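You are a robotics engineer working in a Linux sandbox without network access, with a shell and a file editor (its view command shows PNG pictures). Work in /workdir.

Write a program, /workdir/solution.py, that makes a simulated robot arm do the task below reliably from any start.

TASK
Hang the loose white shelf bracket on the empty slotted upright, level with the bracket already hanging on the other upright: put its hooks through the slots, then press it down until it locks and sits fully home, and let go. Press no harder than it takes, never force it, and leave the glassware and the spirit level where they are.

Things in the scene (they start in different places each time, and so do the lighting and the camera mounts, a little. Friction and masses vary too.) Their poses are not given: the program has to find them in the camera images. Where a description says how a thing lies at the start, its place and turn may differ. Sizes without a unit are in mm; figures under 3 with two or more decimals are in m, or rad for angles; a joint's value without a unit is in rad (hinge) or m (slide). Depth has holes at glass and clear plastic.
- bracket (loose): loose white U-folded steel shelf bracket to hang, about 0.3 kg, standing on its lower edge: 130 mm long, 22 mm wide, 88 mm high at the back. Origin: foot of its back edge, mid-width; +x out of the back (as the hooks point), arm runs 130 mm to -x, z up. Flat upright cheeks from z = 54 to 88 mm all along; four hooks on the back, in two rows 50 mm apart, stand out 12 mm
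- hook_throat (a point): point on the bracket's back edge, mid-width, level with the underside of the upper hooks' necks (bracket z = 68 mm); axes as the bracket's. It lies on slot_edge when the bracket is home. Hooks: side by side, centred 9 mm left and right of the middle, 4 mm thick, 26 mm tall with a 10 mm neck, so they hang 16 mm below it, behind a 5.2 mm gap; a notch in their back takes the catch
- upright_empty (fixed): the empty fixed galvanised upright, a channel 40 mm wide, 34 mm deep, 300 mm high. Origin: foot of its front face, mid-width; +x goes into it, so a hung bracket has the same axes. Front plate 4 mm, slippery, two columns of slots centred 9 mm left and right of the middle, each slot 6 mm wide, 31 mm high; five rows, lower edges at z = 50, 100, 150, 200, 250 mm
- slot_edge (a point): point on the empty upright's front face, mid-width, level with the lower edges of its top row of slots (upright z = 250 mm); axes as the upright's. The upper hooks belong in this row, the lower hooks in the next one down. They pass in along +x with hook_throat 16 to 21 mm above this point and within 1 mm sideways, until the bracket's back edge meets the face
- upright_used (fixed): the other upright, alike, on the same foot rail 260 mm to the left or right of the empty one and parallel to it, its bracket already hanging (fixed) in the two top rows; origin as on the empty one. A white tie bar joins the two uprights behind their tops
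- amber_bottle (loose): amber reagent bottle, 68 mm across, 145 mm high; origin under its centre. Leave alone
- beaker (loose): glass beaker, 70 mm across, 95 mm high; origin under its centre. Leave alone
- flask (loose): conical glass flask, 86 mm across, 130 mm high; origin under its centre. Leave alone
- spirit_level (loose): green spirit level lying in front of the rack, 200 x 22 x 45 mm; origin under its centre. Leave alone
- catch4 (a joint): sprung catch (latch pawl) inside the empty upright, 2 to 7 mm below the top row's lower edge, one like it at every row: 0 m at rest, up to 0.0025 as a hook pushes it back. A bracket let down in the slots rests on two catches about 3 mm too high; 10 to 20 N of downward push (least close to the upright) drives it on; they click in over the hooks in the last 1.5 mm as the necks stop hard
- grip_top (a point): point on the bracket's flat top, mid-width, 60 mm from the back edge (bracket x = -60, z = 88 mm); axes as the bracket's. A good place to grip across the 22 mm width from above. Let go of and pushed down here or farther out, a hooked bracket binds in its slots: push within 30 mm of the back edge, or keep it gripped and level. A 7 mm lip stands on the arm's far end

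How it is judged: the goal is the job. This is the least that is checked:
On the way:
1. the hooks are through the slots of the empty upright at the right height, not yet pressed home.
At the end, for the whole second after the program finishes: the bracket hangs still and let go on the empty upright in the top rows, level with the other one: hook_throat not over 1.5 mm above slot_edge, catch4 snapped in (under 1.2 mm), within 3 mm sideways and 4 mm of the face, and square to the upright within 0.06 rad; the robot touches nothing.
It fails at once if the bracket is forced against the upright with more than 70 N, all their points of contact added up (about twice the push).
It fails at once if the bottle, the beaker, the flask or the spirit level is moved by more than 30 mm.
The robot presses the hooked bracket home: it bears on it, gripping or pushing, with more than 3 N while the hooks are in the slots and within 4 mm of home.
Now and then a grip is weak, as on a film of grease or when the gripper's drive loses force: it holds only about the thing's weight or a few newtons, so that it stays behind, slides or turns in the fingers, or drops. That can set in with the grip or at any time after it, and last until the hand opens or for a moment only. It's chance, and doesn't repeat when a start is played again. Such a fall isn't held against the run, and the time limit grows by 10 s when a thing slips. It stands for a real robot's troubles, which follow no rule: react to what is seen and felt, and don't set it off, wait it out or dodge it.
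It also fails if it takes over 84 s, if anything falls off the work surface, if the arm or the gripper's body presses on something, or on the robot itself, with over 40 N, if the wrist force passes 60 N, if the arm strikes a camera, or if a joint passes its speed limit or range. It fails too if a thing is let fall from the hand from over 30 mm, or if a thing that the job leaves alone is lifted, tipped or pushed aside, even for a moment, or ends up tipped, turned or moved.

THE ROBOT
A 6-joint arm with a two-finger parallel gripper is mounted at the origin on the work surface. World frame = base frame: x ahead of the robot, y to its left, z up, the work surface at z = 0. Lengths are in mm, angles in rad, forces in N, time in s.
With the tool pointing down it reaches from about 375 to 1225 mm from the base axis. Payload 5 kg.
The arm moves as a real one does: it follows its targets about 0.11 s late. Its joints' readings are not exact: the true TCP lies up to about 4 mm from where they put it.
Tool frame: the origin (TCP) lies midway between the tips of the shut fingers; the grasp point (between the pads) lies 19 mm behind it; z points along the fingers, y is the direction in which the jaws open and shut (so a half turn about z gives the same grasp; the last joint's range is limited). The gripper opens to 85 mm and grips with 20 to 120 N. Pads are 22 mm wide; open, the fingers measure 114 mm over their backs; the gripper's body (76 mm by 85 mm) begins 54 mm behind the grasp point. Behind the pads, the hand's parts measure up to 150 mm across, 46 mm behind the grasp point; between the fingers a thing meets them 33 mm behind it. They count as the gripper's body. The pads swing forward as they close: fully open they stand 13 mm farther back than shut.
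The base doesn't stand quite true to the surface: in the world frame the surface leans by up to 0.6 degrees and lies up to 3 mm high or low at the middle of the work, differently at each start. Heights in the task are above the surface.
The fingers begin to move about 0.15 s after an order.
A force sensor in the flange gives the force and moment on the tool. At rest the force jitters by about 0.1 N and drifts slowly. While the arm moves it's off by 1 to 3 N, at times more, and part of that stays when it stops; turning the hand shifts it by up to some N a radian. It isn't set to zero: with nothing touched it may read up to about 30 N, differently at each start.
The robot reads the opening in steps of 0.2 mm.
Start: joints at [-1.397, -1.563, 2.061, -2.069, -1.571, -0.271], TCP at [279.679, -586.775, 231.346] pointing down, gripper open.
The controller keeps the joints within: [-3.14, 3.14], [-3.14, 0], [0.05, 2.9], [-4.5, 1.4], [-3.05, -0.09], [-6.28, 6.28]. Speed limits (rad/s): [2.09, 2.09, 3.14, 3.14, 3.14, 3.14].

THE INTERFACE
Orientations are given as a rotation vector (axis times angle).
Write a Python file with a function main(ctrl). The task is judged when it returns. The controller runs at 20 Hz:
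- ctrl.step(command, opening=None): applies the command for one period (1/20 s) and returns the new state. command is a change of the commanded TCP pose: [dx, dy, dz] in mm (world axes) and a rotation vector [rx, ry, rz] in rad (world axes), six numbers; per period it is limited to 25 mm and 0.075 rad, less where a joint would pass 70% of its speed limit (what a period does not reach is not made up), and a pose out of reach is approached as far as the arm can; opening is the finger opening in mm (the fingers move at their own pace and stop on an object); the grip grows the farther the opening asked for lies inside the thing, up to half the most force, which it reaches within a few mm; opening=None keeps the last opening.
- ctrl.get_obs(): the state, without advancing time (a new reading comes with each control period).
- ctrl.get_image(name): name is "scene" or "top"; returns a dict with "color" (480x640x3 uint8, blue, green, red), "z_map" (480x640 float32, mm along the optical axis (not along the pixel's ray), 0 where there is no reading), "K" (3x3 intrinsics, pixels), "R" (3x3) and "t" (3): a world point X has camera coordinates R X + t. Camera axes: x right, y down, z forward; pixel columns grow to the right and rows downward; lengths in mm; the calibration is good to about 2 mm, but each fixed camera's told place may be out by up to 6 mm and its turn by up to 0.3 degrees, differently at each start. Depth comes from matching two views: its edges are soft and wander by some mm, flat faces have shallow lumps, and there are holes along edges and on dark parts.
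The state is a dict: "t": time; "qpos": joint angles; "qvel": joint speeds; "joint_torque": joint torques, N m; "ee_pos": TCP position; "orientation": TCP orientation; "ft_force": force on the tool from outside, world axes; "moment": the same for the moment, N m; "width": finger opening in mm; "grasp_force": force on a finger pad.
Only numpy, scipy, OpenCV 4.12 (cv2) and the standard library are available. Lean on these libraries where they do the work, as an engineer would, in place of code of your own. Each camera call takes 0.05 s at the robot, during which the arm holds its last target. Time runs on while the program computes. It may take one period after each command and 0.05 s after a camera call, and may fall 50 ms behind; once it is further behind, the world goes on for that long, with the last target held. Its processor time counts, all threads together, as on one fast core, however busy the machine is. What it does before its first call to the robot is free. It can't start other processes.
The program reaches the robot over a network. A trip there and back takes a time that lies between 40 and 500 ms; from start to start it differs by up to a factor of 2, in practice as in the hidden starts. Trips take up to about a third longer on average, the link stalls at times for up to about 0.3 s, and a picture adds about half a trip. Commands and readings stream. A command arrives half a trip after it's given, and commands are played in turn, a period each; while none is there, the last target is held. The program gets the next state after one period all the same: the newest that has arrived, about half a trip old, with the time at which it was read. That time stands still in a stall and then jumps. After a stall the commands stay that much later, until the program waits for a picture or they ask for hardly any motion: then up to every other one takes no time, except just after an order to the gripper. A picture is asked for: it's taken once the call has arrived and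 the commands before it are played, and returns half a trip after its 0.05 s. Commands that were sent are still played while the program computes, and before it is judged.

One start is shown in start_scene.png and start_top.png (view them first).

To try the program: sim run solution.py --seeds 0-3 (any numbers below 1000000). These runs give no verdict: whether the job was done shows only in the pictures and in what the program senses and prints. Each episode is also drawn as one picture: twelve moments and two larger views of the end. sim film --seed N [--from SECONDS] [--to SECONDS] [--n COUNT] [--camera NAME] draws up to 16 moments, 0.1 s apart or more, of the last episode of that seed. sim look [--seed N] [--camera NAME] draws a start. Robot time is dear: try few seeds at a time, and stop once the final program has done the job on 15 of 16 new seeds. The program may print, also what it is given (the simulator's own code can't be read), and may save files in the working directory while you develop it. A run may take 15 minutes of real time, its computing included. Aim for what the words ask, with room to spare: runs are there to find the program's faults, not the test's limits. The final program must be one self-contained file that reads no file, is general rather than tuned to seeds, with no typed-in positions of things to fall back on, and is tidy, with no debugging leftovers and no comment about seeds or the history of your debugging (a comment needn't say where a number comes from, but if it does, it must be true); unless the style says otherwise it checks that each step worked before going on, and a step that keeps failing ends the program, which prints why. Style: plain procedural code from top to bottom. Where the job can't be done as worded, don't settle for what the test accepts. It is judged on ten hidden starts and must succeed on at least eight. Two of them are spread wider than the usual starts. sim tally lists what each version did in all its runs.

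View /workdir/start_scene.png

View /workdir/start_top.png

```bash
cd /workdir; ls -la; sim --help; sim run --help; sim look --help; sim film --help; nproc; python3 -c "import matplotlib; print(matplotlib.__version__)"
```

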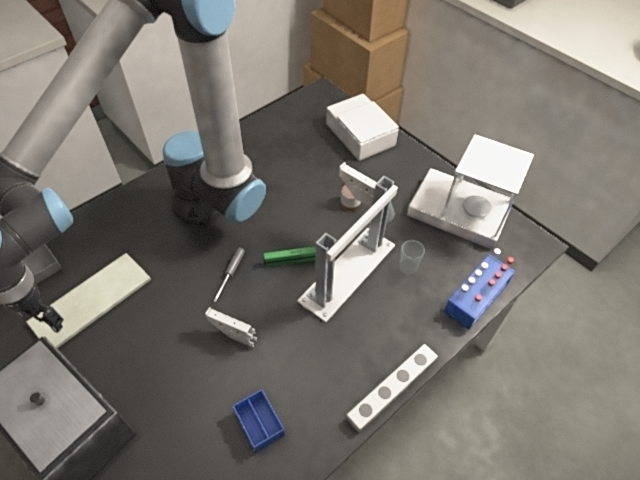

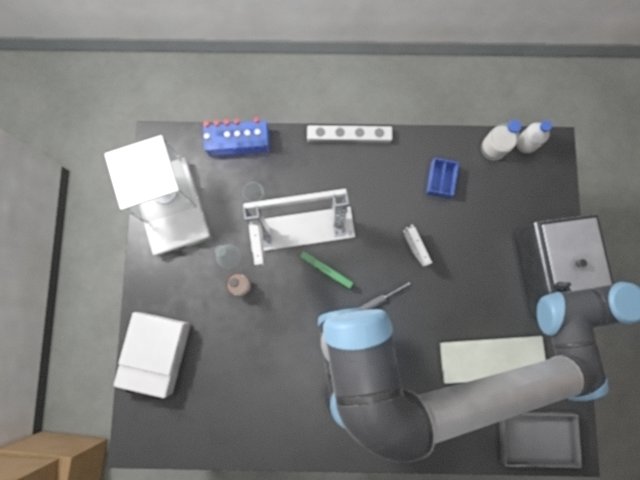

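```text
total 752
drwxr-xr-x  3 agent agent   4096 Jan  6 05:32 .
drwxr-xr-x 23 root  root    4096 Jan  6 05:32 ..
drwxr-xr-x  2 agent agent   4096 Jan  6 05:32 pics
-rw-r--r--  1 agent agent 402572 Jan  1  1970 start_scene.png
-rw-r--r--  1 agent agent 350493 Jan  1  1970 start_top.png
usage: sim [-h] {run,look,film,tally} ...

positional arguments:
  {run,look,film,tally}

options:
  -h, --help            show this help message and exit
usage: sim run [-h] [--seeds SEEDS] [--film] program

positional arguments:
  program

options:
  -h, --help     show this help message and exit
  --seeds SEEDS
  --film
usage: sim look [-h] [--seed SEED] [--camera CAMERA]

options:
  -h, --help       show this help message and exit
  --seed SEED
  --camera CAMERA
usage: sim film [-h] [--seed SEED] [--from START] [--to STOP] [--n N]
                [--camera CAMERA]

options:
  -h, --help       show this help message and exit
  --seed SEED
  --from START
  --to STOP
  --n N
  --camera CAMERA
4
Traceback (most recent call last):
  File "<string>", line 1, in <module>
    import matplotlib; print(matplotlib.__version__)
    ^^^^^^^^^^^^^^^^^
ModuleNotFoundError: No module named 'matplotlib'
```

```bash
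cd /workdir; mkdir -p data; cat > grab.py <<'E'
import numpy as np, pickle, time, os
def main(ctrl):
    o=ctrl.get_obs(); print(o)
    d={'obs':o}
    for n in ('top','scene'):
        d[n]=[ctrl.get_image(n) for i in range(3)]
        print(ctrl.get_obs()['t'])
    k=len(os.listdir('data'))
    pickle.dump(d,open('data/g%d.pkl'%k,'wb'))
    print(k)
    for n in ('top','scene'):
        im=d[n][0]; print(im['K'],im['R'],-im['R'].T@im['t'])
E
sim run grab.py --seeds 0-7; ls data pics
```

```text
seed 0: ran (2.22 s)
  peaks (forces smoothed over 0.04 s; joint_speed as a share of its limit): {'wrist_N': 0.02, 'joint_speed': 0.0}
  printed:
    {'t': 0.0, 'qpos': array([-1.39700202, -1.56330089,  2.06120366, -2.06879924, -1.5707994 ,
           -0.27100517]), 'qvel': array([ 0.00137919, -0.00105725, -0.00390635, -0.00150873, -0.00337223,
           -0.00013344]), 'joint_torque': array([-1.92208777e-01, -4.17063539e+01, -4.15007875e+01, -4.14332723e+00,
           -6.82278008e-04,  9.06228666e-03]), 'ee_pos': array([ 279.67756383, -586.77361442,  231.34434113]), 'orientation': array([ 2.65665031e+00, -1.67670346e+00,  1.02114936e-04]), 'ft_force': array([  6.55478923,  12.33183172, -20.63881891]), 'moment': array([ 0.38481209, -0.02635495,  0.1070739 ]), 'grasp_force': 0.0, 'width': 85.47}
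    0.425
    0.8833
    0
    [[474.43898098   0.         323.04531221]
     [  0.         474.43898098 246.58169806]
     [  0.           0.           1.        ]] [[ 0.01088518 -0.99993192 -0.0042045 ]
     [-0.98253044 -0.00991434 -0.18583765]
     [ 0.18578331  0.00615393 -0.98257147]] [ 200.15156147   89.39027698 1635.23932145]
    [[518.51065831   0.         312.19285849]
     [  0.         518.51065831 235.95745037]
     [  0.           0.           1.        ]] [[ 0.65702321  0.75382487  0.00828115]
     [ 0.59842964 -0.51483935 -0.61385863]
     [-0.45847844  0.40827505 -0.78937254]] [1164.00591784 -520.92395826 1359.41222998]
seed 1: ran (2.04 s)
  peaks (forces smoothed over 0.04 s; joint_speed as a share of its limit): {'wrist_N': 0.04, 'joint_speed': 0.0}
  printed:
    {'t': 0.0, 'qpos': array([-1.39699969, -1.56329869,  2.06120018, -2.06880157, -1.57079874,
           -0.27099871]), 'qvel': array([-0.00061025,  0.00076127, -0.00309614, -0.00035443,  0.00419818,
            0.00315038]), 'joint_torque': array([ 3.49148237e-01, -4.20781670e+01, -4.13860861e+01, -4.13068673e+00,
            4.29971249e-02,  2.10127857e-02]), 'ee_pos': array([ 279.67959564, -586.77563225,  231.34540474]), 'orientation': array([ 2.65664497e+00, -1.67670776e+00,  1.06703870e-04]), 'ft_force': array([  1.76279407, -11.94628676,  -5.32712473]), 'moment': array([ 0.03165418,  0.00868629, -0.00015959]), 'grasp_force': 0.0, 'width': 85.47}
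    0.35
    0.7167
    3
    [[474.43898098   0.         323.04531221]
     [  0.         474.43898098 246.58169806]
     [  0.           0.           1.        ]] [[ 0.01427417 -0.99967937  0.02091448]
     [-0.98307002 -0.01785216 -0.18235854]
     [ 0.18267344 -0.01795738 -0.98300964]] [ 212.60223815  120.05232686 1616.59145933]
    [[518.51065831   0.         312.19285849]
     [  0.         518.51065831 235.95745037]
     [  0.           0.           1.        ]] [[ 0.67910016  0.73385445 -0.01675193]
     [ 0.58500592 -0.55486036 -0.59152181]
     [-0.44338589  0.39190257 -0.80611496]] [1159.16728431 -491.85513621 1355.37333371]
seed 2: ran (2.29 s)
  peaks (forces smoothed over 0.04 s; joint_speed as a share of its limit): {'wrist_N': 0.03, 'joint_speed': 0.0}
  printed:
    {'t': 0.0, 'qpos': array([-1.39699629, -1.56329861,  2.0612018 , -2.06879947, -1.57080131,
           -0.27099688]), 'qvel': array([-0.00132306, -0.00170807,  0.00253497,  0.00118446,  0.00206845,
           -0.00283442]), 'joint_torque': array([-3.16446043e-01, -4.16791609e+01, -4.15242300e+01, -4.14585927e+00,
           -3.01671454e-03, -1.63360183e-02]), 'ee_pos': array([ 279.68059554, -586.77331494,  231.34409402]), 'orientation': array([ 2.65664721e+00, -1.67670624e+00,  9.96902207e-05]), 'ft_force': array([ -0.49246701,  -4.39607182, -17.76223846]), 'moment': array([ 0.12868285, -0.25914805,  0.06140299]), 'grasp_force': 0.0, 'width': 85.47}
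    0.4583
    0.95
    2
    [[474.43898098   0.         323.04531221]
     [  0.         474.43898098 246.58169806]
     [  0.           0.           1.        ]] [[ 0.00235382 -0.99952537 -0.0307162 ]
     [-0.98207978  0.00347798 -0.18843359]
     [ 0.18845099  0.03060929 -0.98160547]] [ 194.19588833   79.30176442 1614.47404961]
    [[518.51065831   0.         312.19285849]
     [  0.         518.51065831 235.95745037]
     [  0.           0.           1.        ]] [[ 0.66827287  0.74372514  0.01686105]
     [ 0.59785804 -0.52344054 -0.60710441]
     [-0.44269305  0.41579192 -0.79444317]] [1133.90456733 -496.49821841 1351.26513387]
seed 3: ran (2.16 s)
  peaks (forces smoothed over 0.04 s; joint_speed as a share of its limit): {'wrist_N': 0.03, 'joint_speed': 0.0}
  printed:
    {'t': 0.0, 'qpos': array([-1.39699854, -1.56329907,  2.06119946, -2.06879977, -1.57079552,
           -0.27100008]), 'qvel': array([-0.002026  ,  0.00211231,  0.000541  ,  0.00195684, -0.00012687,
           -0.00219958]), 'joint_torque': array([-4.62600199e-01, -4.21173484e+01, -4.14061722e+01, -4.10919171e+00,
           -7.34226875e-03, -3.27508076e-03]), 'ee_pos': array([ 279.68116885, -586.77501826,  231.34587941]), 'orientation': array([ 2.65664935e+00, -1.67670583e+00,  1.09709461e-04]), 'ft_force': array([5.8784561 , 0.11359919, 0.81702562]), 'moment': array([-0.00959191, -0.07615905,  0.05063107]), 'grasp_force': 0.0, 'width': 85.47}
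    0.4
    0.8333
    1
    [[474.43898098   0.         323.04531221]
     [  0.         474.43898098 246.58169806]
     [  0.           0.           1.        ]] [[ 0.01480754 -0.99988114 -0.0042956 ]
     [-0.98626586 -0.01389886 -0.1645797 ]
     [ 0.16450043  0.00667362 -0.98635443]] [ 209.60761483   82.25413183 1643.6050842 ]
    [[518.51065831   0.         312.19285849]
     [  0.         518.51065831 235.95745037]
     [  0.           0.           1.        ]] [[ 0.65805971  0.75294028  0.00619255]
     [ 0.60647959 -0.52514503 -0.59699682]
     [-0.44625097  0.39661521 -0.8022197 ]] [1139.82503363 -491.22615327 1358.09207998]
seed 4: ran (2.03 s)
  peaks (forces smoothed over 0.04 s; joint_speed as a share of its limit): {'wrist_N': 0.04, 'joint_speed': 0.0}
  printed:
    {'t': 0.0, 'qpos': array([-1.39699892, -1.56329856,  2.06120114, -2.06879773, -1.57079825,
           -0.27100013]), 'qvel': array([-0.00017598,  0.00103689, -0.00112789, -0.00126326, -0.00168721,
            0.00084662]), 'joint_torque': array([ 3.03408376e-01, -4.22355860e+01, -4.13668883e+01, -4.12197178e+00,
           -4.78022434e-03, -1.24842608e-02]), 'ee_pos': array([ 279.67990136, -586.77377266,  231.34426466]), 'orientation': array([ 2.65665017e+00, -1.67670697e+00,  1.02056615e-04]), 'ft_force': array([-14.78578913,  -1.36149474,  -4.40071965]), 'moment': array([-0.06539004,  0.40403804,  0.10394575]), 'grasp_force': 0.0, 'width': 85.47}
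    0.3417
    0.7083
    4
    [[474.43898098   0.         323.04531221]
     [  0.         474.43898098 246.58169806]
     [  0.           0.           1.        ]] [[-0.02697309 -0.99963077 -0.00328278]
     [-0.98319591  0.02712247 -0.18052749]
     [ 0.18054987 -0.00164177 -0.98356446]] [ 225.55317106   92.88595221 1642.77806946]
    [[518.51065831   0.         312.19285849]
     [  0.         518.51065831 235.95745037]
     [  0.           0.           1.        ]] [[ 0.62388881  0.78150142  0.00427707]
     [ 0.60905193 -0.48277486 -0.62927275]
     [-0.48971268  0.39520118 -0.77717277]] [1184.72501046 -494.28886792 1349.74254823]
seed 5: ran (2.33 s)
  peaks (forces smoothed over 0.04 s; joint_speed as a share of its limit): {'wrist_N': 0.03, 'joint_speed': 0.0}
  printed:
    {'t': 0.0, 'qpos': array([-1.39699839, -1.56330115,  2.06120053, -2.06880332, -1.57079776,
           -0.27100347]), 'qvel': array([ 5.85680898e-04,  4.27715534e-03, -2.14576684e-03, -3.48379493e-03,
            1.09228603e-03, -9.45471811e-05]), 'joint_torque': array([-3.17000793e-01, -4.15911039e+01, -4.15966647e+01, -4.13044663e+00,
           -2.61350687e-02,  1.04339608e-02]), 'ee_pos': array([ 279.68067069, -586.77540141,  231.34693458]), 'orientation': array([ 2.65664819e+00, -1.67669853e+00,  1.11898520e-04]), 'ft_force': array([  2.71107514, -14.46436671,  -2.86830799]), 'moment': array([-0.99509307, -0.11104511, -0.38673403]), 'grasp_force': 0.0, 'width': 85.47}
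    0.475
    0.9917
    5
    [[474.43898098   0.         323.04531221]
     [  0.         474.43898098 246.58169806]
     [  0.           0.           1.        ]] [[-0.00687071 -0.99996728 -0.00426932]
     [-0.98377342  0.00752477 -0.17925743]
     [ 0.17928369  0.00296842 -0.98379294]] [ 203.37201889   84.08044202 1644.99256308]
    [[518.51065831   0.         312.19285849]
     [  0.         518.51065831 235.95745037]
     [  0.           0.           1.        ]] [[ 0.65158676  0.75856574  0.0035657 ]
     [ 0.60104697 -0.51340342 -0.61250263]
     [-0.46279287  0.40124175 -0.79046051]] [1176.19083828 -503.79345245 1350.70893292]
seed 6: ran (2.21 s)
  peaks (forces smoothed over 0.04 s; joint_speed as a share of its limit): {'wrist_N': 0.03, 'joint_speed': 0.0}
  printed:
    {'t': 0.0, 'qpos': array([-1.39700224, -1.56330152,  2.06120043, -2.06880078, -1.57080221,
           -0.27099743]), 'qvel': array([-0.00191196,  0.00324575,  0.00051091, -0.00222764, -0.00087685,
            0.00105179]), 'joint_torque': array([ 2.00161549e-01, -4.19654475e+01, -4.14452867e+01, -4.10806347e+00,
            3.85751736e-02,  1.01472733e-02]), 'ee_pos': array([ 279.67702453, -586.77601747,  231.34693117]), 'orientation': array([ 2.65663867e+00, -1.67671088e+00,  1.04556648e-04]), 'ft_force': array([-6.32717054, 16.49516022,  1.81418042]), 'moment': array([ 0.50214142,  0.24541909, -0.52104138]), 'grasp_force': 0.0, 'width': 85.47}
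    0.4167
    0.875
    6
    [[474.43898098   0.         323.04531221]
     [  0.         474.43898098 246.58169806]
     [  0.           0.           1.        ]] [[-0.01343464 -0.99989992  0.00443484]
     [-0.98068285  0.0123106  -0.19521681]
     [ 0.19514268 -0.00697184 -0.98075008]] [ 206.3784967   100.31026731 1617.04131644]
    [[518.51065831   0.         312.19285849]
     [  0.         518.51065831 235.95745037]
     [  0.           0.           1.        ]] [[ 0.6307199   0.77597499  0.00743134]
     [ 0.61778024 -0.49629635 -0.60994877]
     [-0.46961685  0.38929776 -0.792406  ]] [1175.54246435 -487.75914573 1361.73745106]
seed 7: ran (2.2 s)
  peaks (forces smoothed over 0.04 s; joint_speed as a share of its limit): {'wrist_N': 0.03, 'joint_speed': 0.0}
  printed:
    {'t': 0.0, 'qpos': array([-1.39700135, -1.5632985 ,  2.0611999 , -2.06880444, -1.57079829,
           -0.2710026 ]), 'qvel': array([-0.00129565,  0.00023816,  0.00031005,  0.00041142,  0.00355697,
           -0.00222918]), 'joint_torque': array([-4.72089795e-01, -4.16256053e+01, -4.15581203e+01, -4.09524226e+00,
           -2.66948995e-02, -3.14378730e-02]), 'ee_pos': array([ 279.6789269 , -586.77705887,  231.34580222]), 'orientation': array([ 2.65664525e+00, -1.67670378e+00,  1.10344327e-04]), 'ft_force': array([  3.48337445, -11.56893976,   1.2493489 ]), 'moment': array([-0.26685193, -0.09711801, -0.1281687 ]), 'grasp_force': 0.0, 'width': 85.47}
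    0.4167
    0.8667
    7
    [[474.43898098   0.         323.04531221]
     [  0.         474.43898098 246.58169806]
     [  0.           0.           1.        ]] [[ 0.02942582 -0.99945057 -0.01525362]
     [-0.97817694 -0.0256527  -0.20618395]
     [ 0.20567937  0.02098787 -0.97839435]] [ 176.48575275   85.19410787 1622.83777816]
    [[518.51065831   0.         312.19285849]
     [  0.         518.51065831 235.95745037]
     [  0.           0.           1.        ]] [[ 0.69386831  0.72004237 -0.00926079]
     [ 0.56918585 -0.55628259 -0.60545615]
     [-0.4411057   0.41483572 -0.79582478]] [1132.6703865  -517.74091392 1334.98755172]
8 run
data:
g0.pkl
g1.pkl
g2.pkl
g3.pkl
g4.pkl
g5.pkl
g6.pkl
g7.pkl

pics:
```

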